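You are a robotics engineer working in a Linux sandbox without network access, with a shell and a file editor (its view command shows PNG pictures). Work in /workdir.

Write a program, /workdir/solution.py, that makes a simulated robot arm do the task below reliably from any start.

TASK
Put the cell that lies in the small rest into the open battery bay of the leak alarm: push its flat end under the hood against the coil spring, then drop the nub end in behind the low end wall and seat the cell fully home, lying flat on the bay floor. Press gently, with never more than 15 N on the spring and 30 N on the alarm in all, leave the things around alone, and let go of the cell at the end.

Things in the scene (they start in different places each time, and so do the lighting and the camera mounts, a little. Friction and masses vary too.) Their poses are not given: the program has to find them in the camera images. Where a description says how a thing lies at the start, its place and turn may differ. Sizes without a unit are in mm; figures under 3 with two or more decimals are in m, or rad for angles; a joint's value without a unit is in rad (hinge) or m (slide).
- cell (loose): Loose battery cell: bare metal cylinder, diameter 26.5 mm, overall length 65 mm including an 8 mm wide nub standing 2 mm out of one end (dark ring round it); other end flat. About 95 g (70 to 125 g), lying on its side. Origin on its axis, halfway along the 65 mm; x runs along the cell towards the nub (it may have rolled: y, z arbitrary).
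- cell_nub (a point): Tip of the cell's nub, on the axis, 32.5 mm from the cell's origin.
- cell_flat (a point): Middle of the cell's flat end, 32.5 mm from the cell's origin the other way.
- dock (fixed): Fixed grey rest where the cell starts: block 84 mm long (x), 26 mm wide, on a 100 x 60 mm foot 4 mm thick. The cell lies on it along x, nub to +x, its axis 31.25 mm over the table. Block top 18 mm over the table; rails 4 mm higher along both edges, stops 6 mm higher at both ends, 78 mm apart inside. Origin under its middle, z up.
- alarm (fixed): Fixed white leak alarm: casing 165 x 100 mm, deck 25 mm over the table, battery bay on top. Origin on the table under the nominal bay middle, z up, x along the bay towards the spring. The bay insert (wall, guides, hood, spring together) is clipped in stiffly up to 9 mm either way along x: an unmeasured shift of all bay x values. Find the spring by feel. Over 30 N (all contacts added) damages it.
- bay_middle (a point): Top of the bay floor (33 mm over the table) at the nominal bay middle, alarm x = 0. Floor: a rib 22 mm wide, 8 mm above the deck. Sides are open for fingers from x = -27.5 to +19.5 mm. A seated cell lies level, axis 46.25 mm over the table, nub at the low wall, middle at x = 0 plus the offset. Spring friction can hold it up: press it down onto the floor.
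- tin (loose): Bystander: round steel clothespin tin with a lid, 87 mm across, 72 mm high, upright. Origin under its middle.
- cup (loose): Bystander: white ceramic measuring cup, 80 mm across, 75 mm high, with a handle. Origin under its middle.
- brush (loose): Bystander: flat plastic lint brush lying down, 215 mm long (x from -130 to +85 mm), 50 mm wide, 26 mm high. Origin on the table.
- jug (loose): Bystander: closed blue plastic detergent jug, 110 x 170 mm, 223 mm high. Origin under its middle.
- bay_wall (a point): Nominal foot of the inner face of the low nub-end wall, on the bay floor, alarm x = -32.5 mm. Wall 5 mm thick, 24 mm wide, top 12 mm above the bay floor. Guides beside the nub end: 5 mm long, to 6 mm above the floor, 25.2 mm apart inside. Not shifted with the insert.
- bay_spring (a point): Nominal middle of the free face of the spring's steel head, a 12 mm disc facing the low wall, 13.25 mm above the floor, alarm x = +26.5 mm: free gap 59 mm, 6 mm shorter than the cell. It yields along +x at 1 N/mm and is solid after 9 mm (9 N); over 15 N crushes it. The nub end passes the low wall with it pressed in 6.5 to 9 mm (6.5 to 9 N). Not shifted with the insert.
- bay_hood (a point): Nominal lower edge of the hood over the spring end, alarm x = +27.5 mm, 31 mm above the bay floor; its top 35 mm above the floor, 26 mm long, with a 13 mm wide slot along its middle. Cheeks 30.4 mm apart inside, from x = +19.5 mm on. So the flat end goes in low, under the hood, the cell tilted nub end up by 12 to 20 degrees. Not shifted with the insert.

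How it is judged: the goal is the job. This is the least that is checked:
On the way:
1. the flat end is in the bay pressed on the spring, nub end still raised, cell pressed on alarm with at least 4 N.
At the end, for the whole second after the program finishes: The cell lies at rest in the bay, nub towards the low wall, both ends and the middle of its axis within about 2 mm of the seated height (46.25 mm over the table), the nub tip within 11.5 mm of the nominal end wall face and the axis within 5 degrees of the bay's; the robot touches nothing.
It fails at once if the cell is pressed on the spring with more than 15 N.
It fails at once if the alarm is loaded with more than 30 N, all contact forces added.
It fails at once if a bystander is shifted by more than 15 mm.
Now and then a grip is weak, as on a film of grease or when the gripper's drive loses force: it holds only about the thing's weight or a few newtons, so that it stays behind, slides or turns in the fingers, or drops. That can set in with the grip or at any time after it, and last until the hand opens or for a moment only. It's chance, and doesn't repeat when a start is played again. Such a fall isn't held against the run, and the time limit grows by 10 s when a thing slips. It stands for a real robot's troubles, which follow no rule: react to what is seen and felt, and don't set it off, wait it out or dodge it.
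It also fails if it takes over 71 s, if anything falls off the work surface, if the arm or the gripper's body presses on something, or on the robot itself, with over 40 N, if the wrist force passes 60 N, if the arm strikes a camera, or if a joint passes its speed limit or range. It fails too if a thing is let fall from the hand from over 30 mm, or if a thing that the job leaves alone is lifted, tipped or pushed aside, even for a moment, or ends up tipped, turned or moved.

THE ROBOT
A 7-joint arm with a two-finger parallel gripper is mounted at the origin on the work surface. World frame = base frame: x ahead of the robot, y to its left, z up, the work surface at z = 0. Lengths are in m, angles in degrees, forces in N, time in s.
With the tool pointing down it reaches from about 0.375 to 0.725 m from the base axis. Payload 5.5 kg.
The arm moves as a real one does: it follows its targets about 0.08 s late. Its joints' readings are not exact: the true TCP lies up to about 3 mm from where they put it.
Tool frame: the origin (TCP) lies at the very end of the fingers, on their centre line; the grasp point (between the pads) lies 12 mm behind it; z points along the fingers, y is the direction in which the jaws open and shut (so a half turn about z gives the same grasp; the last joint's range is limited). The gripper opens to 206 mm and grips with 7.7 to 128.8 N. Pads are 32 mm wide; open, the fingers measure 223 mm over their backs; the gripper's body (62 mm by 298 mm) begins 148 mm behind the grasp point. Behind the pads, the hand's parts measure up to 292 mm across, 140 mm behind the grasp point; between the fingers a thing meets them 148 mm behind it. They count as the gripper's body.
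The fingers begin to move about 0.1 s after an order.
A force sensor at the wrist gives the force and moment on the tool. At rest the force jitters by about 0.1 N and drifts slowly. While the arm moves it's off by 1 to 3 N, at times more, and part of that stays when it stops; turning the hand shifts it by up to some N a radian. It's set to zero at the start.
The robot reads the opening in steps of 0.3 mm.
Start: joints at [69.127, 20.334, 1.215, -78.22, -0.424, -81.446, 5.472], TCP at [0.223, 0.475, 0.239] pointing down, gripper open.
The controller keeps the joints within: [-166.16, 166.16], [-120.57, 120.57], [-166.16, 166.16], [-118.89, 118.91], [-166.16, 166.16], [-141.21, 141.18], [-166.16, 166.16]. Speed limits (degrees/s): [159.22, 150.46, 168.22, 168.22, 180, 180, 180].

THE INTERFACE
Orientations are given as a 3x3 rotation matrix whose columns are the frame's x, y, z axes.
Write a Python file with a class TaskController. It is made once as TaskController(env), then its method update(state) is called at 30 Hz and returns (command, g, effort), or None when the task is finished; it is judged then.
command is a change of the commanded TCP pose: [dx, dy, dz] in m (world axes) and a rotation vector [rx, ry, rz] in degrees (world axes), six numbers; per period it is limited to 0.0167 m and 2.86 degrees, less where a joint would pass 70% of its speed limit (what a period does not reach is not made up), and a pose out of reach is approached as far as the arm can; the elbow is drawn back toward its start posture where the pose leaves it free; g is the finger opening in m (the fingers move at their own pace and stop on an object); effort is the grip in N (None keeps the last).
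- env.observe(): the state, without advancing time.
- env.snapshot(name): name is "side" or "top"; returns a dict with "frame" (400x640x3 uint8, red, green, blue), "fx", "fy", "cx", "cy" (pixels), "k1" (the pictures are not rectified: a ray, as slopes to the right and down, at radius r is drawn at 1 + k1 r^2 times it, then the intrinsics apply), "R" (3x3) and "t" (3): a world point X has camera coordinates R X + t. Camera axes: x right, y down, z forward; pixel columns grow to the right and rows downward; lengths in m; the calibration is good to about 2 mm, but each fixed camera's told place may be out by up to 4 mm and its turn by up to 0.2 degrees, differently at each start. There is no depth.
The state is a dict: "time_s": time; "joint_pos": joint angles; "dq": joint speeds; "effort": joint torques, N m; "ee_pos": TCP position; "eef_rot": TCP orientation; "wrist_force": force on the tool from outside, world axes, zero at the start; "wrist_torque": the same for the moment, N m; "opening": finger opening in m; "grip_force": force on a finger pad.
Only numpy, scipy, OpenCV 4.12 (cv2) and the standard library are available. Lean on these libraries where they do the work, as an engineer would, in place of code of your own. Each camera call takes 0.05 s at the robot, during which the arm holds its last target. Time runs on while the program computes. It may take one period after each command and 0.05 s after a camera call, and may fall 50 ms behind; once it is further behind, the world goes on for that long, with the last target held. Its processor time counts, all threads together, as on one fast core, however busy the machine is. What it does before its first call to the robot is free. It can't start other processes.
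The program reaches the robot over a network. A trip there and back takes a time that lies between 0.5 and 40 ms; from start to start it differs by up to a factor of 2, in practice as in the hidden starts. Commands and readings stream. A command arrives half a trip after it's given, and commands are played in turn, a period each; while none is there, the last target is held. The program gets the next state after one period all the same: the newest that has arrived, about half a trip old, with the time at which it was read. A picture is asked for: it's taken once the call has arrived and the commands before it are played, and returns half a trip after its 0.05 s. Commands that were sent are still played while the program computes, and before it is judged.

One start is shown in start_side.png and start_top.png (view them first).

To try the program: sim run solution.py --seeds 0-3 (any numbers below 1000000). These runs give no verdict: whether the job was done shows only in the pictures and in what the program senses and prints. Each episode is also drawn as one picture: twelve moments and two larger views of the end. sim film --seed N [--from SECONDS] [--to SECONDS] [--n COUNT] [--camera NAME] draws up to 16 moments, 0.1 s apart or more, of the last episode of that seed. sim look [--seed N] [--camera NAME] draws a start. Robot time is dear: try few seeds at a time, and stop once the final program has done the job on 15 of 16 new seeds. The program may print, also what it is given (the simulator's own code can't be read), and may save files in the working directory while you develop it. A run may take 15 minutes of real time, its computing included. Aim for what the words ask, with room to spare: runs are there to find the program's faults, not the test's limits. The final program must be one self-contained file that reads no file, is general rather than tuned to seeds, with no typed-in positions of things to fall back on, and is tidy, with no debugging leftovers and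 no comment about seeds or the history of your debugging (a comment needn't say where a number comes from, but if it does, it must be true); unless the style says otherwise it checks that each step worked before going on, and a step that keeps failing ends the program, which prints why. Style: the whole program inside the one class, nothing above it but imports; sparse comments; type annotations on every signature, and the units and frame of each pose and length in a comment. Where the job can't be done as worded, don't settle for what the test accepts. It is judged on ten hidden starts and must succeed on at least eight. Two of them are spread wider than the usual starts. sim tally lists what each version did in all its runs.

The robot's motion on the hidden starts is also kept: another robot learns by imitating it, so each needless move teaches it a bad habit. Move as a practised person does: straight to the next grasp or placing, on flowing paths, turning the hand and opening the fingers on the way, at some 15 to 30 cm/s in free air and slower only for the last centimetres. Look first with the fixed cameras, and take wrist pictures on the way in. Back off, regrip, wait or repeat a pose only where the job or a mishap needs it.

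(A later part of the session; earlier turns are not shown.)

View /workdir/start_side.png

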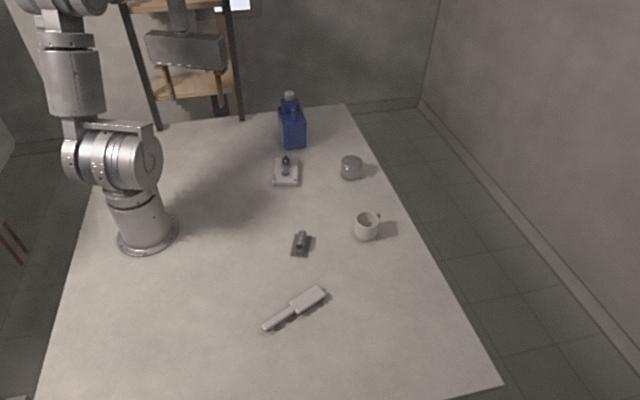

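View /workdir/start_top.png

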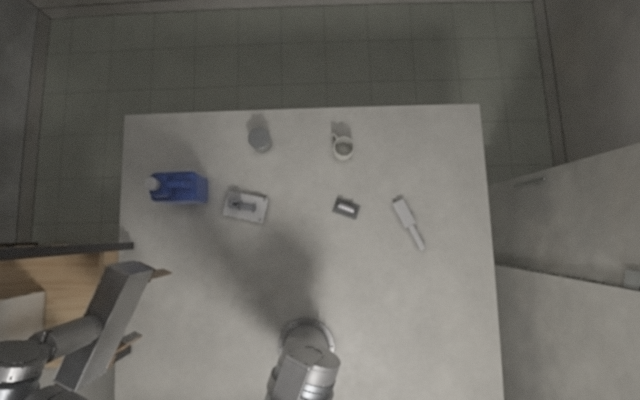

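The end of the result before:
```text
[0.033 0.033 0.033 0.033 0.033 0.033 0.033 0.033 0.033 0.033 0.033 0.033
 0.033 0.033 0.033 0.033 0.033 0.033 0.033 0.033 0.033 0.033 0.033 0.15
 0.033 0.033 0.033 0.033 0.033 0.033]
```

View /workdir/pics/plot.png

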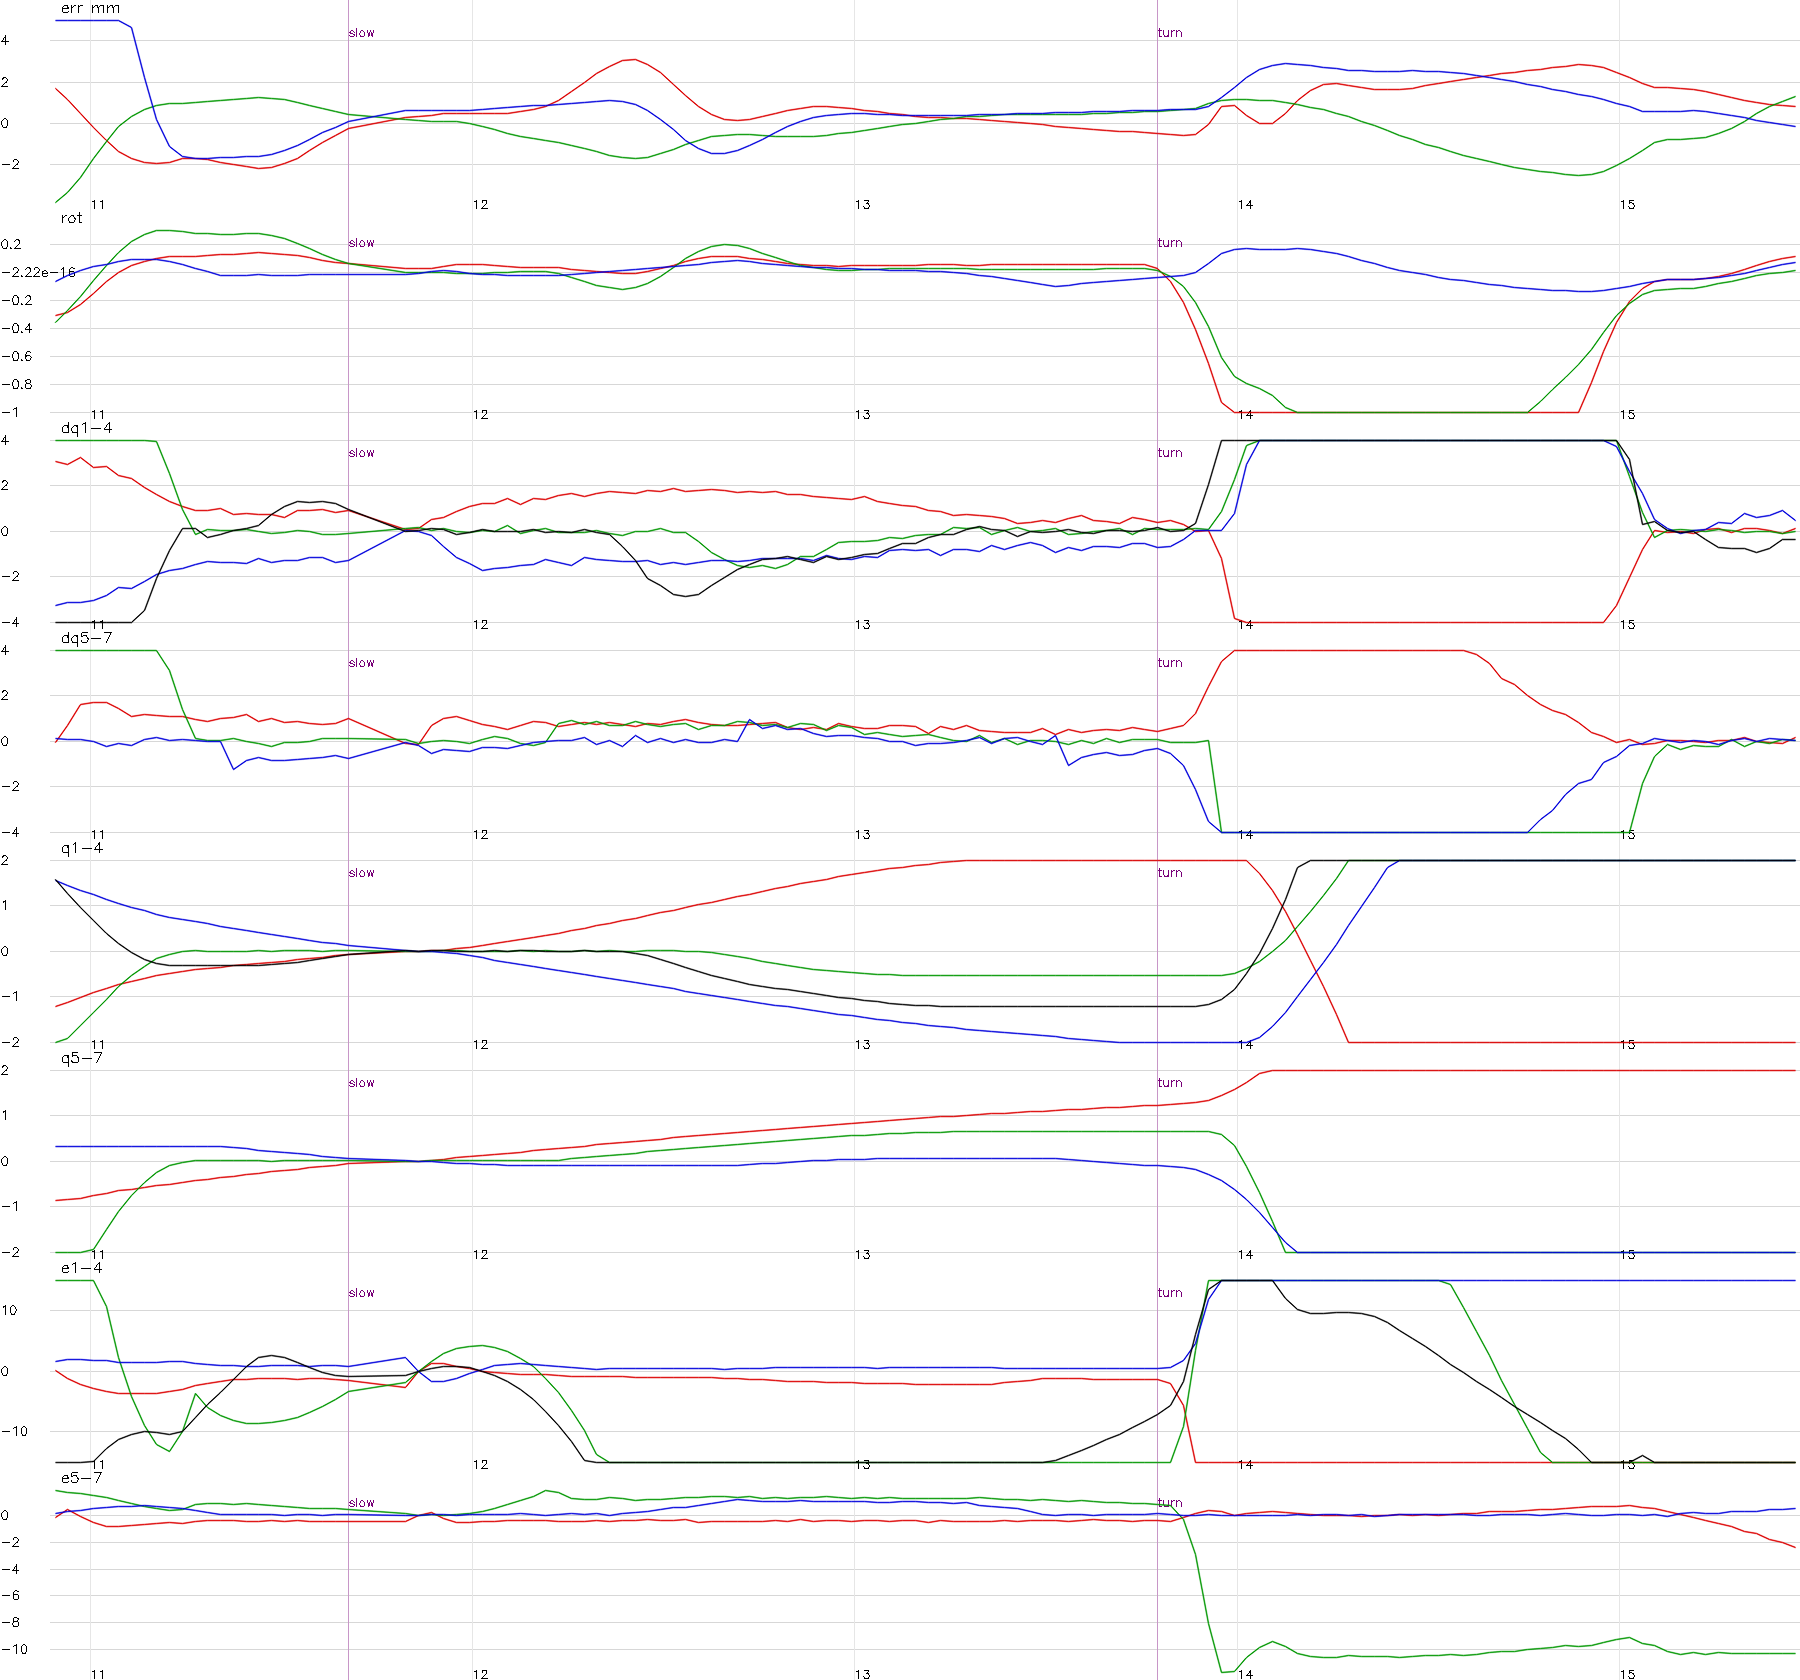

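```bash
cd /workdir; export OMP_NUM_THREADS=1 OPENBLAS_NUM_THREADS=1; cat > dev/tune.py <<'E'
import vis
from vis import *
from multiprocessing import Pool
np.set_printoptions(precision=2,suppress=True,linewidth=200)
G0=dict(cx=5.,L=82.5,W=50.,ck=19.2,ce=53.5,sig_top=1.0,sig_side=.7,gw=15.6,sx=-64,sy=40,sr=3.,g0=67,g1=75,gy=15,bw=46.,bh=68.,hh=52.,hw=19.2,r0=-37.5,hx=30.,ch=64.,he=53.5)
def alarm(s,G):
    P=[box(G['cx']-G['L'],G['cx']+G['L'],-G['W'],G['W'],0,25,'case',0),
       box(G['g0'],G['g1'],-G['gy'],G['gy'],25,25.3,'grille',.5),
       box(s+G['r0'],s+G['bw'],-11,11,25,33,'rib',1),
       box(s-37.5,s-32.5,-12,12,33,45,'ins',2),
       box(s+G['hx']-10,s+G['bw'],-15.2,15.2,33,33.2,'pit',1.2),
       box(s+G['bw'],s+G['ce'],-15.2,15.2,25,G['bh'],'back',1.4),
       box(s+28,s+G['bw'],-5.5,5.5,40.5,52,'coil',1.6),
       box(s+26.5,s+28,-5.5,5.5,40.5,52,'head',1.7)]
    for k in(-1,1):
        lo=lambda a,b:sorted((k*a,k*b))
        P+=[box(G['sx']-G['sr'],G['sx']+G['sr'],*lo(G['sy']-G['sr'],G['sy']+G['sr']),25,26,f'screw{k}',.5),
            box(s-32.5,s-27.5,*lo(12.6,G['gw']),25,39,'ins',2),box(s+19.5,s+G['ce'],*lo(15.2,G['ck']),25,G['ch'],'chk',1.3 ),
            box(s+27.5,s+G['he'],*lo(6.5,G['hw']),64,68,'hood',3)]
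    for p in P:
        if p['g'][0]=='chk0' or p['g'][0][:4] in('back','coil','head'): p['layer']=2
    return P
res=pickle.load(open('dev/res.pkl','rb')); C=[load(k) for k in range(12)]
Q=[res[k,'alarm'].copy() for k in range(12)]
for q in Q:
    d=5*np.array([np.cos(np.radians(q[4])),np.sin(np.radians(q[4]))]); q[:2]-=d; q[2:4]-=d; q[5]+=5
def refit(a):
    k,G,q=a; dbg=[]; return fit(C[k],alarm,None,0,4,G,q,dbg)+(dbg,)
def cost(a):
    G,Q=a; t=0
    for k,q in enumerate(Q):
        for j in(0,1):
            pose=(rz(np.radians(q[4])),np.r_[q[2*j:2*j+2]*1e-3,0])
            v=View(C[k][j],alarm(0,G0),*pose,G[('sig_top','sig_side')[j]])
            r=solve(v,v.label(alarm(q[5],G),*pose,q[6:8]))[-1]; t+=np.log(np.abs(r).mean())
    return t/24
if __name__=='__main__':
  G=dict(G0)
  with Pool(4) as p:
    for rnd in range(5):
        o=p.map(refit,[(k,G,Q[k]) for k in range(12)]); Q=[x[0] for x in o]
        for n in G:
            if n in('hh','cx'): continue
            st=(.1 if 'sig' in n else 1.5 if rnd<3 else .6)
            vals=G[n]+st*np.array([-1,0,1]); c=p.map(cost,[({**G,n:v},Q) for v in vals]); G[n]=round(float(vals[np.argmin(c)]),2)
        print(min(c),G,flush=True)
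    o=p.map(refit,[(k,G,Q[k]) for k in range(12)])
  for k,x in enumerate(o): print(k,x[0],x[0][2:4]-x[0][:2],res[k,'dock'][2:4]-res[k,'dock'][:2],np.array(x[1]))
  sheet([x[2] for x in o],'pics/alarm.png'); pickle.dump([x[0] for x in o],open('dev/Q.pkl','wb'))
E
time python3 dev/tune.py
```

```bash
cd /workdir; cat > dev/look3.py <<'E'
from vis import *
r=[]
for f,i in(('p632',0),('p632',1),('p632',5),('p632',6),('p529',0),('p529',1),('p529',5),('p529',6)):
    log,snaps,fits=pickle.load(open(f'logs/{f}.pkl','rb'))
    tag,st,c=snaps[i]
    u=np.round(project(c[1],st['ee_pos']+[0,0,.08]))+.5; n=32 if i else 48; s=480/(2*n)
    im=cv2.resize(cv2.getRectSubPix(c[1]['frame'],(2*n,2*n),tuple(u)),(480,480),interpolation=cv2.INTER_CUBIC)
    o=st['opening']*500
    pts=np.array([[x,k*y,z] for x in(-16,16) for k in(-1,1) for y,z in((o,0),(o+8.5,0),(o+43,-152))]+[[x,y,-160] for x in(-31,31) for y in(-149,149)])*1e-3
    for p in project(c[1],pts@st['eef_rot'].T+st['ee_pos']): cv2.circle(im,tuple(((p-u)*s+240).astype(int)),2,(0,255,0),-1)
    r.append(im)
cv2.imwrite('pics/hand.png',np.vstack([np.hstack(r[:4]),np.hstack(r[4:])])[...,::-1])
E
python3 dev/look3.py
```

View /workdir/pics/hand.png

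```text
1.2180259199242982 {'cx': 5.0, 'L': 82.5, 'W': 48.5, 'ck': 17.7, 'ce': 53.5, 'sig_top': 1.1, 'sig_side': 0.8, 'gw': 14.1, 'sx': -64.0, 'sy': 40.0, 'sr': 4.5, 'g0': 65.5, 'g1': 73.5, 'gy': 15.0, 'bw': 47.5, 'bh': 68.0, 'hh': 52.0, 'hw': 19.2, 'r0': -39.0, 'hx': 28.5, 'ch': 65.5, 'he': 52.0}
1.2028620279831423 {'cx': 5.0, 'L': 82.5, 'W': 48.5, 'ck': 17.7, 'ce': 53.5, 'sig_top': 1.1, 'sig_side': 0.9, 'gw': 14.1, 'sx': -64.0, 'sy': 40.0, 'sr': 4.5, 'g0': 64.0, 'g1': 73.5, 'gy': 13.5, 'bw': 47.5, 'bh': 69.5, 'hh': 52.0, 'hw': 17.7, 'r0': -40.5, 'hx': 27.0, 'ch': 67.0, 'he': 52.0}
1.1974558993468885 {'cx': 5.0, 'L': 82.5, 'W': 48.5, 'ck': 17.7, 'ce': 53.5, 'sig_top': 1.1, 'sig_side': 1.0, 'gw': 14.1, 'sx': -64.0, 'sy': 40.0, 'sr': 4.5, 'g0': 62.5, 'g1': 73.5, 'gy': 13.5, 'bw': 47.5, 'bh': 69.5, 'hh': 52.0, 'hw': 17.7, 'r0': -40.5, 'hx': 25.5, 'ch': 68.5, 'he': 52.0}
1.1961146326328058 {'cx': 5.0, 'L': 82.5, 'W': 49.1, 'ck': 18.3, 'ce': 54.1, 'sig_top': 1.1, 'sig_side': 1.1, 'gw': 14.1, 'sx': -64.0, 'sy': 40.0, 'sr': 4.5, 'g0': 61.9, 'g1': 74.1, 'gy': 12.9, 'bw': 47.5, 'bh': 69.5, 'hh': 52.0, 'hw': 17.7, 'r0': -41.1, 'hx': 24.9, 'ch': 68.5, 'he': 52.6}
1.1934620211475473 {'cx': 5.0, 'L': 81.9, 'W': 49.1, 'ck': 18.9, 'ce': 53.5, 'sig_top': 1.1, 'sig_side': 1.1, 'gw': 14.7, 'sx': -64.0, 'sy': 40.0, 'sr': 4.5, 'g0': 61.3, 'g1': 74.7, 'gy': 13.5, 'bw': 48.1, 'bh': 70.1, 'hh': 52.0, 'hw': 17.7, 'r0': -41.7, 'hx': 24.9, 'ch': 68.5, 'he': 53.2}
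0 [521.01 162.47 513.72 157.27  62.    -9.73   0.68  -0.33] [-7.29 -5.2 ] [-6.42 -4.16] [0.27 0.43]
1 [ 503.78 -266.86  503.82 -273.51  115.84    1.54    0.14   -0.91] [ 0.03 -6.65] [  3.07 -12.92] [0.22 0.2 ]
2 [602.   131.41 599.77 134.87  66.9   -0.85  -0.1   -0.68] [-2.23  3.46] [-1.55  1.4 ] [0.15 0.3 ]
3 [ 544.32 -232.14  544.66 -233.13   94.3    -2.49   -0.57   -0.77] [ 0.34 -0.98] [ 0.11 -6.1 ] [0.18 0.17]
4 [ 422.47 -281.26  423.12 -282.47   77.79    4.84    0.19   -0.84] [ 0.65 -1.21] [-0.99 -0.58] [0.21 0.2 ]
5 [575.91  94.03 573.18  92.49  65.68   6.01   0.92   0.2 ] [-2.73 -1.54] [ 1.97 -1.38] [0.2  0.22]
6 [432.17 234.25 437.23 234.1   82.54   7.63   0.89  -0.07] [ 5.06 -0.15] [3.73 2.09] [0.17 0.21]
7 [ 592.47 -211.98  590.37 -209.83   74.32   -3.8    -0.75   -0.31] [-2.1   2.15] [-2.07  1.7 ] [0.21 0.2 ]
8 [408.56 308.92 407.2  296.76 105.19  -6.54   0.51   0.91] [ -1.35 -12.17] [-1.99 -6.32] [0.18 0.25]
9 [ 474.69 -186.9   466.06 -187.67  105.22    2.95    0.17   -0.84] [-8.63 -0.77] [-9.96  0.12] [0.21 0.23]
10 [558.66 173.87 554.97 178.85  70.49   4.16   0.88  -0.44] [-3.69  4.98] [-1.26  4.6 ] [0.21 0.33]
11 [587.36 208.64 589.81 207.4   63.34  -4.37   0.76   0.51] [ 2.45 -1.24] [5.24 0.94] [0.31 0.4 ]

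real	0m19.324s
user	0m53.222s
sys	0m2.073s
```

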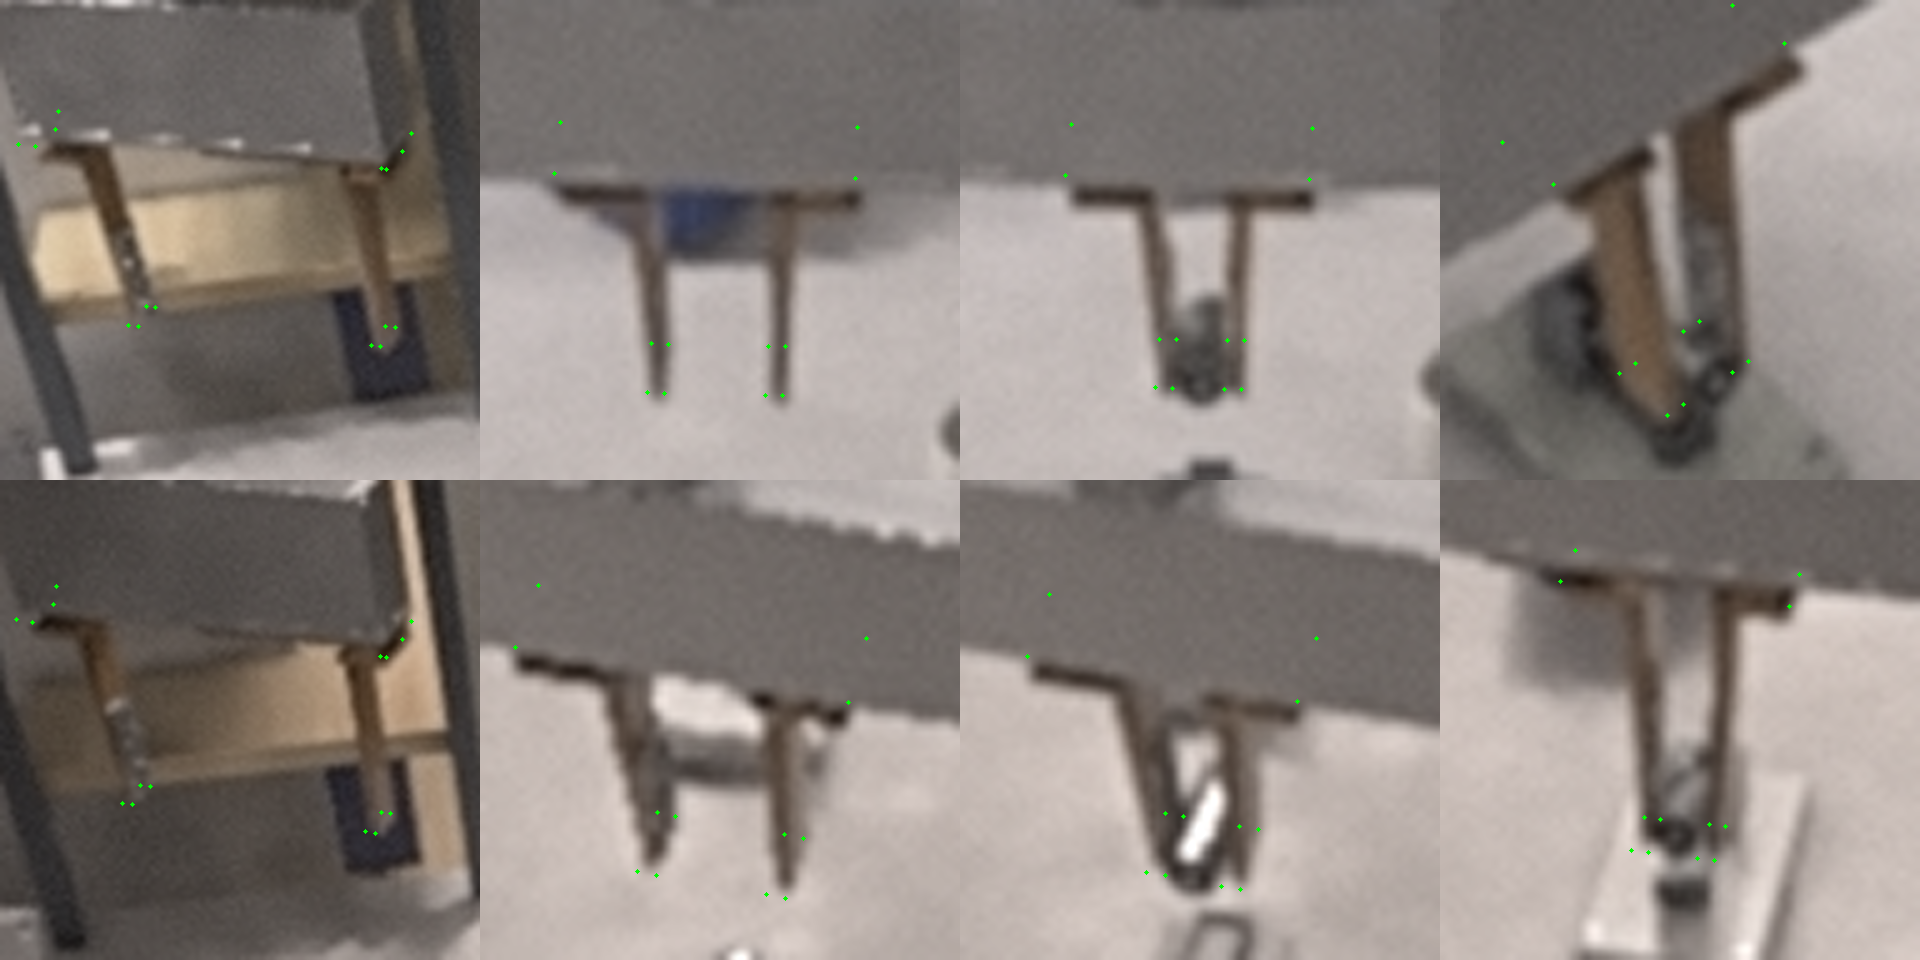

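```bash
cd /workdir; export OMP_NUM_THREADS=1 OPENBLAS_NUM_THREADS=1; cat > dev/core.py <<'E'
from __future__ import annotations

from collections import deque
from collections.abc import Callable, Generator, Iterable
from typing import Any

import cv2
import numpy as np
from scipy.spatial.transform import Rotation


class TaskController:
    class Part:
        """Convex solid for drawing; vertices in m, in its object's frame. Higher layers are drawn later."""

        def __init__(self, name: str, layer: float, near: np.ndarray, far: np.ndarray) -> None:
            n = len(near)
            self.name, self.layer = name, layer
            self.vertices = np.vstack([near, far]) / 1000  # the two end polygons come in mm
            self.middle = self.vertices.mean(0)
            self.faces = [[i, (i + 1) % n, (i + 1) % n + n, i + n] for i in range(n)]
            self.faces += [list(range(n)), list(range(n, 2 * n))]
            corner = self.vertices[[face[:3] for face in self.faces]]
            self.points = corner[:, 0]
            normals = np.cross(corner[:, 1] - corner[:, 0], corner[:, 2] - corner[:, 1])
            self.normals = normals * np.sign((normals * (self.points - self.middle)).sum(1, keepdims=True))

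    class View:
        """Patch of a picture, explained as flat-coloured faces in front of a backdrop."""

        FINE = 4  # drawn samples per pixel, each way

        def __init__(self, camera: dict, parts: list, rot: np.ndarray, pos: np.ndarray,
                     backdrop: np.ndarray | None = None, margin: int = 7) -> None:
            # rot, pos (m): first guess of the object's frame in the world; margin in pixels
            self.camera, self.eye = camera, -camera["R"].T @ camera["t"]
            uv = TaskController.project(camera, np.vstack([p.vertices for p in parts]) @ rot.T + pos)
            full = np.array(camera["frame"].shape[1::-1])
            self.corner = np.clip(np.floor(uv.min(0)) - margin, 0, full - 8).astype(int)
            end = np.clip(np.ceil(uv.max(0)) + margin, self.corner + 8, full).astype(int)
            w, h = self.size = tuple(int(n) for n in end - self.corner)
            window = np.s_[self.corner[1]:end[1], self.corner[0]:end[0]]
            self.image = camera["frame"][window].astype(np.float32)
            self.backdrop = (np.full_like(self.image, np.median(self.image)) if backdrop is None
                             else backdrop[window].astype(np.float32))
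            self.first, self.count = {}, 3  # labels 0, 1, 2: backdrop, shadow on the table, shadow on the first part
            for part in parts:
                if part.name not in self.first:
                    self.first[part.name] = self.count
                    self.count += len(part.faces)
            self.top_of_first = 2 + len(parts[0].faces)
            self.pixel = (np.arange(h * self.FINE)[:, None] // self.FINE * w
                          + np.arange(w * self.FINE) // self.FINE).ravel() * self.count
            y, x = np.mgrid[-1:1:h * 1j, -1:1:w * 1j].astype(np.float32)
            self.ramps = [np.ones_like(x), x, y, x * x, x * y, y * y]
            outline = cv2.resize(np.float32(self.draw(parts, rot, pos, None) > 0), self.size)
            disc = cv2.getStructuringElement(cv2.MORPH_ELLIPSE, (2 * margin + 1, 2 * margin + 1))
            self.used = np.flatnonzero(cv2.dilate(outline, disc))
            self.weight = np.ones(len(self.used), np.float32)

        def draw(self, parts: list, rot: np.ndarray, pos: np.ndarray, light: np.ndarray | None) -> np.ndarray:
            """Face labels for the object at rot, pos (world, m); light: world xy run of a shadow per height."""
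            def pixels(points: np.ndarray) -> list:
                uv = TaskController.project(self.camera, points @ rot.T + pos)
                return np.split(np.int32(np.round(((uv - self.corner + 0.5) * self.FINE - 0.5) * 16)), cuts)

            def shadow(height: float, skip: int) -> np.ndarray:
                mask = np.zeros((self.size[1] * self.FINE, self.size[0] * self.FINE), np.uint8)
                if light is not None:
                    cast = vertices + np.maximum(vertices[:, 2:] - height, 0) * (np.r_[light, -1] @ rot)
                    for points in pixels(cast)[skip:]:
                        cv2.fillConvexPoly(mask, cv2.convexHull(points), 1, cv2.LINE_8, 4)
                return mask

            vertices = np.vstack([p.vertices for p in parts])
            cuts = np.cumsum([len(p.vertices) for p in parts])[:-1]
            eye = (self.eye - pos) @ rot
            labels, drawn = shadow(0, 0), pixels(vertices)
            depth = [(p.layer, -round(abs(p.middle[1] - eye[1]), 4), -abs(p.middle[0] - eye[0])) for p in parts]
            for i in sorted(range(len(parts)), key=depth.__getitem__):
                part = parts[i]
                for k in np.flatnonzero((part.normals * (eye - part.points)).sum(1) > 0):
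                    cv2.fillConvexPoly(labels, drawn[i][part.faces[k]], int(self.first[part.name] + k), cv2.LINE_8, 4)
                if i == 0 and light is not None:
                    labels[(labels == self.top_of_first) & (shadow(part.vertices[:, 2].max(), 1) > 0)] = 2
            return labels

        def blur(self, image: np.ndarray, sigma: float = 0.95) -> np.ndarray:
            return cv2.GaussianBlur(image, (0, 0), sigma)

        def explain(self, labels: np.ndarray) -> np.ndarray:
            """Fit the face colours and soft shading; returns what is left over, per pixel and channel."""
            w, h = self.size
            share = np.bincount(self.pixel + labels.ravel(), minlength=w * h * self.count)
            share = share.reshape(h, w, -1).astype(np.float32) / self.FINE ** 2
            seen = 1 + np.flatnonzero(share.any((0, 1))[1:])
            table, deck = share[..., 0] + share[..., 1], share[..., 2] + share[..., self.top_of_first]
            raised = share[..., self.top_of_first + 1:].sum(2)
            clear = self.blur(share[..., 0])
            shading = [self.blur(on * self.blur(by, reach))
                       for on, by in ((table, 1 - table), (deck, raised)) for reach in (1.5, 4)]
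            shading += [clear * self.backdrop.mean(2) / 128 * ramp for ramp in self.ramps] + self.ramps[1:3]
            faces = self.blur(np.ascontiguousarray(share[..., seen])) if len(seen) else share[..., :0]
            self.basis = np.dstack([faces] + shading).reshape(w * h, -1)[self.used].astype(float)
            rest = (self.image - clear[..., None] * self.backdrop).reshape(-1, 3)[self.used]
            level = np.median(self.image)
            colours, left = self.regress(rest - level * (1 - clear.reshape(-1, 1)[self.used]))
            self.palette = np.zeros((1, 256, 4), np.float32)
            self.palette[0, 1:, :3] = level
            self.palette[0, seen, :3] += colours[:len(seen)]
            self.palette[0, 0, 3] = 1
            self.gain = 1 + float(colours[len(seen) + 4].mean()) / 128
            return left

        def regress(self, values: np.ndarray) -> tuple[np.ndarray, np.ndarray]:
            weighted = self.basis.T * self.weight
            found = np.linalg.solve(weighted @ self.basis + 0.02 * np.eye(len(weighted)), weighted @ values)
            return found, values - self.basis @ found

        def paint(self, labels: np.ndarray) -> np.ndarray:
            fine = cv2.LUT(cv2.merge([labels] * 4), self.palette)
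            image = self.blur(cv2.resize(fine, self.size, interpolation=cv2.INTER_AREA))
            return (image[..., :3] + image[..., 3:] * self.gain * self.backdrop).reshape(-1, 3)[self.used]

    @staticmethod
    def project(camera: dict, points: np.ndarray) -> np.ndarray:
        """World points (m) to pixels."""
        local = points @ camera["R"].T + camera["t"]
        ray = local[..., :2] / local[..., 2:]
        ray = ray * (1 + camera["k1"] * (ray ** 2).sum(-1, keepdims=True))
        return ray * [camera["fx"], camera["fy"]] + [camera["cx"], camera["cy"]]

    @staticmethod
    def turn(axis: str, degrees: float) -> np.ndarray:
        return Rotation.from_euler(axis, degrees, degrees=True).as_matrix()

    def box(self, name: str, layer: float, x: tuple, y: tuple, z: tuple, y_end: tuple | None = None) -> Part:
        """Extents in mm; y_end tapers it towards z[1]."""
        ends = [np.array([[x[0], v[0], w], [x[1], v[0], w], [x[1], v[1], w], [x[0], v[1], w]], float)
                for v, w in ((y, z[0]), (y_end or y, z[1]))]
        return self.Part(name, layer, *ends)

    def cell_part(self, layer: float, middle: np.ndarray, axes: np.ndarray) -> Part:
        """Cell body about middle (mm); the first of the axes points to the flat end."""
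        angle = np.arange(12) * np.pi / 6
        ends = [np.c_[np.full(12, x), 13.25 * np.cos(angle), 13.25 * np.sin(angle)] for x in (-30.5, 32.5)]
        return self.Part("cell", layer, *(end @ axes.T + middle for end in ends))

    def refine(self, views: list, scene: Callable, guess: np.ndarray, steps: np.ndarray, acts: list,
               rounds: int, spread: np.ndarray) -> tuple[np.ndarray, float]:
        """Robust Gauss-Newton fit of scene(values, view number) to the views; acts lists each view's values.

        Returns the values and the share of the contrast that stays unexplained."""
        values, misfit = np.array(guess, float), 1.0
        for _ in range(rounds):
            normal, slope, misfit = np.diag(spread ** -2.0), (guess - values) / spread ** 2, 0.0
            for k, (view, act) in enumerate(zip(views, acts)):
                left = view.explain(view.draw(*scene(values, k)))
                size = np.sqrt((left ** 2).mean(1))
                noise = 1.5 * np.median(size) + 0.5
                view.weight = 1 / (1 + (size / (2.5 * noise)) ** 2)
                misfit += size.mean() / view.image.reshape(-1, 3)[view.used].std(0).mean() / len(views)
                change = np.hstack([(view.paint(view.draw(*scene(values + d, k)))
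                                     - view.paint(view.draw(*scene(values - d, k)))) / (2 * d.sum())
                                    for d in np.diag(steps)[act]])
                change = view.regress(change)[1].reshape(-1, len(act), 3)
                weighted = change * view.weight[:, None, None] / (10 * noise ** 2)
                normal[np.ix_(act, act)] += np.einsum("pic,pjc->ij", weighted, change)
                slope[act] += np.einsum("pic,pc->i", weighted, left)
            move = np.clip(np.linalg.solve(normal, slope) / steps, -4, 4)
            values += move * steps
            if np.abs(move).max() < 0.15:
                break
        return values, misfit
E
cat > dev/tuneh.py <<'E'
from core import *
import pickle,time,glob,sys
from multiprocessing import Pool
from vis import sheet
cv2.setNumThreads(1); np.set_printoptions(precision=2,suppress=True,linewidth=200)
T=TaskController()
G0=dict(w=16.,t0=8.5,t1=14.,i0=2.,i1=3.,pl=70.,pw=16.,fw=30.,f0=152.,fo=43.,fi=0.,bw=31.,tip=0.)
def hand(o,G,cell):
    P=[T.box('body',3,(-G['bw'],G['bw']),(-75,75),(-185,-160))]
    for k in(-1,1):
        P+=[T.box(f'f{k}',1,(-G['w'],G['w']),(k*(o+G['i0']),k*(o+G['t0'])),(G['tip'],-G['f0']),(k*(o+G['i1']),k*(o+G['t1']))),
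            T.box(f'p{k}',1,(-G['pw'],G['pw']),(k*o,k*(o+G['i0'])),(G['tip'],-G['pl'])),
            T.box('fl',2,(-G['fw'],G['fw']),(k*(o+G['fi']),k*(o+G['fo'])),(-G['f0'],-160))]
    P[0]=T.box('body',3,(-G['bw'],G['bw']),(-149,149),(-215,-160))
    if cell is not None:
        H=(T.turn('y',-12)@np.diag([1,-1,-1.])).T
        P.append(T.cell_part(1,np.array([0,0,-8])+H@[5+cell[0],0,cell[1]],H))
    return P
D=[]
for f in('p632','p529'):
    log,snaps,fits=pickle.load(open(f'logs/{f}.pkl','rb'))
    for i in(1,2,3,5,6,7): D.append((snaps[i][0],snaps[i][1],snaps[i][2][1],snaps[0][2][1]['frame'],i>=4))
def mk(d,G,q):
    tag,st,c,bg,cell=d; o=st['opening']*500
    v=T.View(c,hand(o,G0,(0,0) if cell else None),st['eef_rot'],st['ee_pos'],bg,5)
    u=T.project(c,st['ee_pos']+st['eef_rot']@[0,0,-.185])
    # keep below the upper part of the body
    L=v.draw([T.box('body',3,(-60,60),(-200,200),(-300,-200))],st['eef_rot'],st['ee_pos'],None)[::4,::4].ravel()
    return v
def scene(d,G):
    tag,st,c,bg,cell=d; o=st['opening']*500
    return lambda q,k:(hand(o,G,q[2:] if cell else None),st['eef_rot'],st['ee_pos']+np.r_[q[:2]*1e-3,0],None)
def crop(v,d):
    tag,st,c,bg,cell=d
    M=v.draw([T.box('body',3,(-31,31),(-149,149),(-300,-190))],st['eef_rot'],st['ee_pos'],None)[::4,::4].ravel()
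    v.used=v.used[M[v.used]==0]; v.weight=v.weight[:len(v.used)]; return v
def refit(a):
    i,G,q=a; d=D[i]; v=crop(mk(d,G,q),d); t=time.time()
    q,m=T.refine([v],scene(d,G),q,np.ones(4),[[0,1,2,3] if d[4] else [0,1]],10,np.array([10,10,4,2.]))
    t=time.time()-t
    r=np.zeros(v.image.shape[:2]).ravel(); r[v.used]=v.explain(v.draw(*scene(d,G)(q,0))).mean(1); im=v.image.mean(2)
    return q,m,(im,im-r.reshape(im.shape)),t
def cost(a):
    G,Q=a; t=0
    for d,q in zip(D,Q):
        v=crop(mk(d,G,q),d); t+=np.log(np.abs(v.explain(v.draw(*scene(d,G)(q,0)))).mean())
    return t/len(D)
if __name__=='__main__':
  G=dict(G0); Q=[np.zeros(4) for d in D]
  with Pool(4) as p:
    for rnd in range(6):
        o=p.map(refit,[(k,G,Q[k]) for k in range(len(D))]); Q=[x[0] for x in o]
        for n in G:
            st=(1.2 if rnd<3 else .5)*(5 if n=='pl' else 1)
            vals=G[n]+st*np.array([-1,0,1]); c=p.map(cost,[({**G,n:v},Q) for v in vals]); G[n]=round(float(vals[np.argmin(c)]),2)
        print(min(c),G,flush=True)
    o=p.map(refit,[(k,G,np.zeros(4)) for k in range(len(D))])
  for k,x in enumerate(o): print(D[k][0],x[0],round(x[1],2),round(x[3],3))
  sheet([[o[i][2]] for i in range(12)],'pics/hand.png',400)
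E
time python3 dev/tuneh.py
cat > dev/lag.py <<'E'
import pickle,numpy as np
from scipy.optimize import nnls
for f in('p632','p529'):
    log,_,_=pickle.load(open(f'logs/{f}.pkl','rb'))
    m=np.array([l[1]['ee_pos'] for l in log]); c=np.array([l[2] for l in log]); t=np.array([l[1]['time_s'] for l in log])
    I=[i for i in range(12,len(log)) if t[i]-t[i-10]<.35]
    A=np.vstack([np.array([c[i-k]-c[i] for k in range(1,10)]).T for i in I]); b=np.hstack([m[i]-c[i] for i in I])
    h=nnls(A,b)[0]; print(h.round(2),h@np.arange(1,10))
E
python3 dev/lag.py
```

View /workdir/pics/hand.png

```text
1.788112143648667 {'w': 16.0, 't0': 8.5, 't1': 14.0, 'i0': 2.0, 'i1': 4.2, 'pl': 70.0, 'pw': 14.8, 'fw': 31.2, 'f0': 150.8, 'fo': 41.8, 'fi': 1.2, 'bw': 29.8, 'tip': 1.2}
1.7649357594993254 {'w': 16.0, 't0': 7.3, 't1': 14.0, 'i0': 2.0, 'i1': 4.2, 'pl': 76.0, 'pw': 13.6, 'fw': 32.4, 'f0': 150.8, 'fo': 41.8, 'fi': 2.4, 'bw': 29.8, 'tip': 2.4}
1.7507081295804297 {'w': 16.0, 't0': 7.3, 't1': 14.0, 'i0': 2.0, 'i1': 4.2, 'pl': 76.0, 'pw': 12.4, 'fw': 32.4, 'f0': 150.8, 'fo': 41.8, 'fi': 3.6, 'bw': 29.8, 'tip': 3.6}
1.7413137764980264 {'w': 16.0, 't0': 7.3, 't1': 14.0, 'i0': 2.5, 'i1': 4.2, 'pl': 76.0, 'pw': 11.9, 'fw': 31.9, 'f0': 150.3, 'fo': 41.3, 'fi': 4.1, 'bw': 29.3, 'tip': 4.1}
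1.733455548145261 {'w': 16.0, 't0': 7.3, 't1': 13.5, 'i0': 2.5, 'i1': 4.7, 'pl': 76.0, 'pw': 11.4, 'fw': 31.4, 'f0': 149.8, 'fo': 41.3, 'fi': 4.1, 'bw': 29.3, 'tip': 4.1}
1.7297611509244224 {'w': 16.0, 't0': 7.3, 't1': 13.5, 'i0': 2.5, 'i1': 4.7, 'pl': 76.0, 'pw': 10.9, 'fw': 30.9, 'f0': 149.3, 'fo': 41.3, 'fi': 4.6, 'bw': 29.3, 'tip': 4.6}
high [ 2.03 -0.56  0.    0.  ] 0.18 0.133
over [ 1.57 -1.7   0.    0.  ] 0.14 0.061
at [ 1.58 -1.41  0.    0.  ] 0.14 0.062
lift [ 1.84 -1.03  1.54 -0.8 ] 0.13 0.288
hover [ 0.66 -0.85  7.21 -6.95] 0.13 0.266
turn [ 0.96 -2.93  6.94 -7.39] 0.13 0.285
high [3.63 5.4  0.   0.  ] 0.13 0.16
over [4.26 5.24 0.   0.  ] 0.1 0.142
at [3.73 4.93 0.   0.  ] 0.11 0.085
lift [ 3.99  5.09 -0.05 -2.17] 0.14 0.232
hover [ 5.95 12.22 -6.68 -1.79] 0.13 0.313
turn [ 5.28  8.3  -4.46 -0.86] 0.12 0.278
[0.   0.2  0.98 0.   0.   0.   0.   0.   0.  ] 3.326835070804136
[0.59 1.37 0.   0.   0.   0.   0.   0.   0.  ] 3.328004655169803

real	0m17.810s
user	0m44.500s
sys	0m3.767s
```

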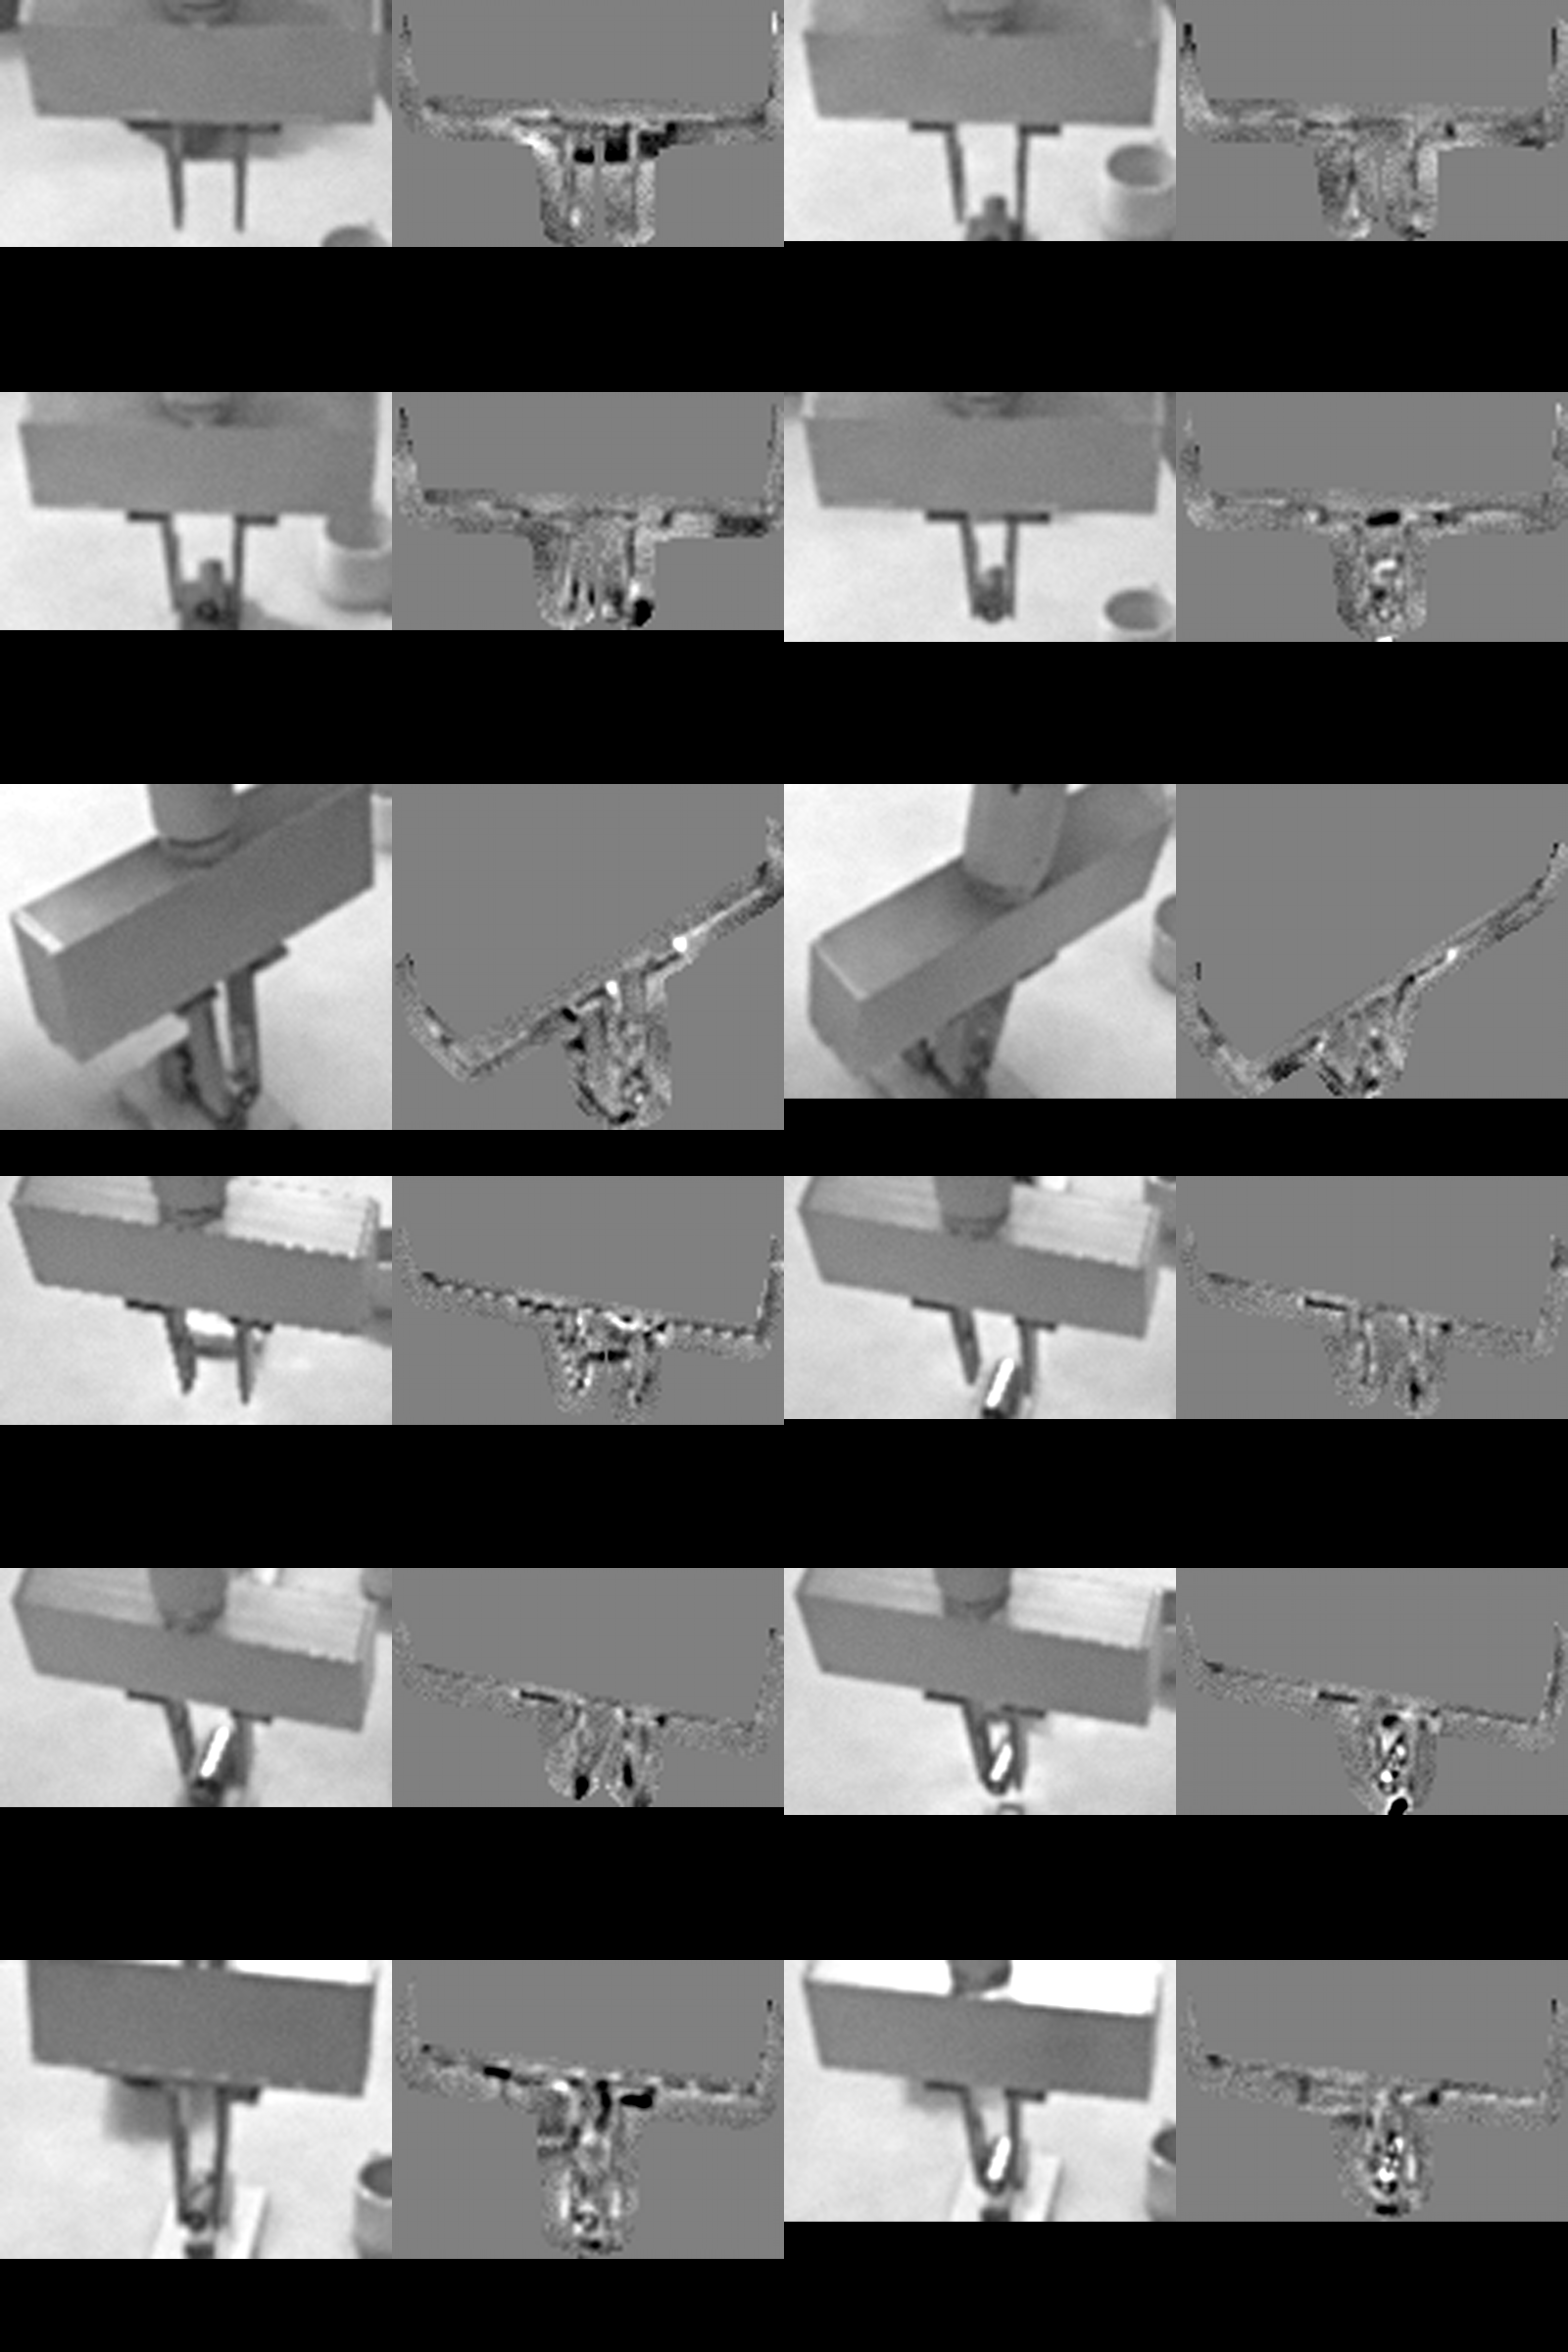

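```bash
cd /workdir; export OMP_NUM_THREADS=1 OPENBLAS_NUM_THREADS=1; cat > dev/det.py <<'E'
from vis import *
np.set_printoptions(precision=2,suppress=True,linewidth=200)
Q=pickle.load(open('dev/Q.pkl','rb')); res=pickle.load(open('dev/res.pkl','rb'))
def band(g,s): return cv2.GaussianBlur(g,(0,0),1)-cv2.GaussianBlur(g,(0,0),s)
def det(cam,rects,z,s,yaws):
    im,X=ortho(cam,z); g=np.log(im.max(2).astype(np.float32)+5); g=band(g,s)
    n=28; a,b=np.mgrid[-n:n+1,-n:n+1]*4.; gp=cv2.copyMakeBorder(g,n,n,n,n,cv2.BORDER_REPLICATE); S=[]
    for yaw in yaws:
        u=a*np.cos(yaw)+b*np.sin(yaw); v=-a*np.sin(yaw)+b*np.cos(yaw)
        T=sum(w*((u>x0)&(u<x1)&(abs(v)<h)) for x0,x1,h,w in rects)
        S.append(cv2.matchTemplate(gp,band(T.astype(np.float32),s),cv2.TM_CCOEFF_NORMED))
    return np.array(S),X
yaws=np.radians(np.arange(0,360,10))
for s in(3,5):
 for halo in(.3,.5):
  o=[]
  for k in range(12):
    c=load(k)
    S,X=det(c[0],[(-88,98,60,-halo),(-78,88,50,halo+.05),(-39,20,13,-1),(20,54,18,-1),(20,48,7,-.6)],.033,s,yaws)
    B=S.max(0); d=np.linalg.norm(X[...,:2]-Q[k][:2]*1e-3,axis=2); dd=np.linalg.norm(X[...,:2]-res[k,'dock'][:2]*1e-3,axis=2)
    i=np.unravel_index(np.where(d<.03,B,-1).argmax(),B.shape)
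    o.append((B[i],B[(d>.06)&(dd>.07)].max(),d[i]*1e3,np.degrees(yaws[S[:,i[0],i[1]].argmax()])-Q[k][4],S[18:][:,d<.04].max()))
  print(s,halo);print(np.array(o).T)
E
python3 dev/det.py
```

```text
3 0.3
[[  0.75   0.81   0.67   0.66   0.82   0.65   0.71   0.61   0.73   0.79   0.79   0.67]
 [  0.42   0.54   0.55   0.49   0.55   0.48   0.46   0.5    0.49   0.58   0.51   0.44]
 [  3.67   5.18   1.41  10.4    3.3    2.09   4.17   6.18   3.26   1.13   0.67   5.98]
 [178.     4.16   3.1  175.7    2.21   4.32  -2.54 175.68   4.81   4.78  -0.49 176.66]
 [  0.75   0.78   0.63   0.66   0.79   0.64   0.64   0.61   0.72   0.77   0.75   0.67]]
3 0.5
[[  0.77   0.76   0.67   0.69   0.8    0.65   0.7    0.62   0.75   0.79   0.79   0.69]
 [  0.43   0.51   0.52   0.44   0.53   0.45   0.44   0.43   0.45   0.56   0.5    0.44]
 [  9.03   5.18   1.41  10.4    3.3    2.09   4.17  10.1    3.26   1.13   0.67   5.98]
 [178.     4.16   3.1  175.7    2.21   4.32  -2.54 175.68   4.81   4.78  -0.49 176.66]
 [  0.77   0.75   0.63   0.69   0.77   0.64   0.64   0.62   0.73   0.77   0.75   0.69]]
5 0.3
[[  0.81   0.88   0.76   0.72   0.87   0.71   0.79   0.71   0.79   0.86   0.84   0.7 ]
 [  0.51   0.6    0.63   0.54   0.62   0.53   0.53   0.56   0.58   0.62   0.59   0.55]
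 [  3.67   5.18   1.41  10.4    3.3    2.09   7.96   6.5    3.26   1.13   0.67   5.98]
 [178.     4.16   3.1  175.7    2.21   4.32  -2.54  -4.32   4.81   4.78  -0.49 176.66]
 [  0.81   0.83   0.68   0.72   0.83   0.69   0.69   0.67   0.76   0.83   0.78   0.7 ]]
5 0.5
[[  0.82   0.84   0.75   0.74   0.86   0.72   0.76   0.7    0.8    0.86   0.83   0.71]
 [  0.49   0.58   0.6    0.5    0.59   0.5    0.51   0.5    0.53   0.6    0.57   0.52]
 [  3.67   5.18   1.41  10.4    3.3    2.09   4.17   3.19   3.26   1.13   0.67   5.98]
 [178.     4.16   3.1  175.7    2.21   4.32  -2.54  -4.32   4.81   4.78  -0.49 176.66]
 [  0.82   0.81   0.68   0.74   0.81   0.7    0.67   0.68   0.77   0.82   0.77   0.71]]
```

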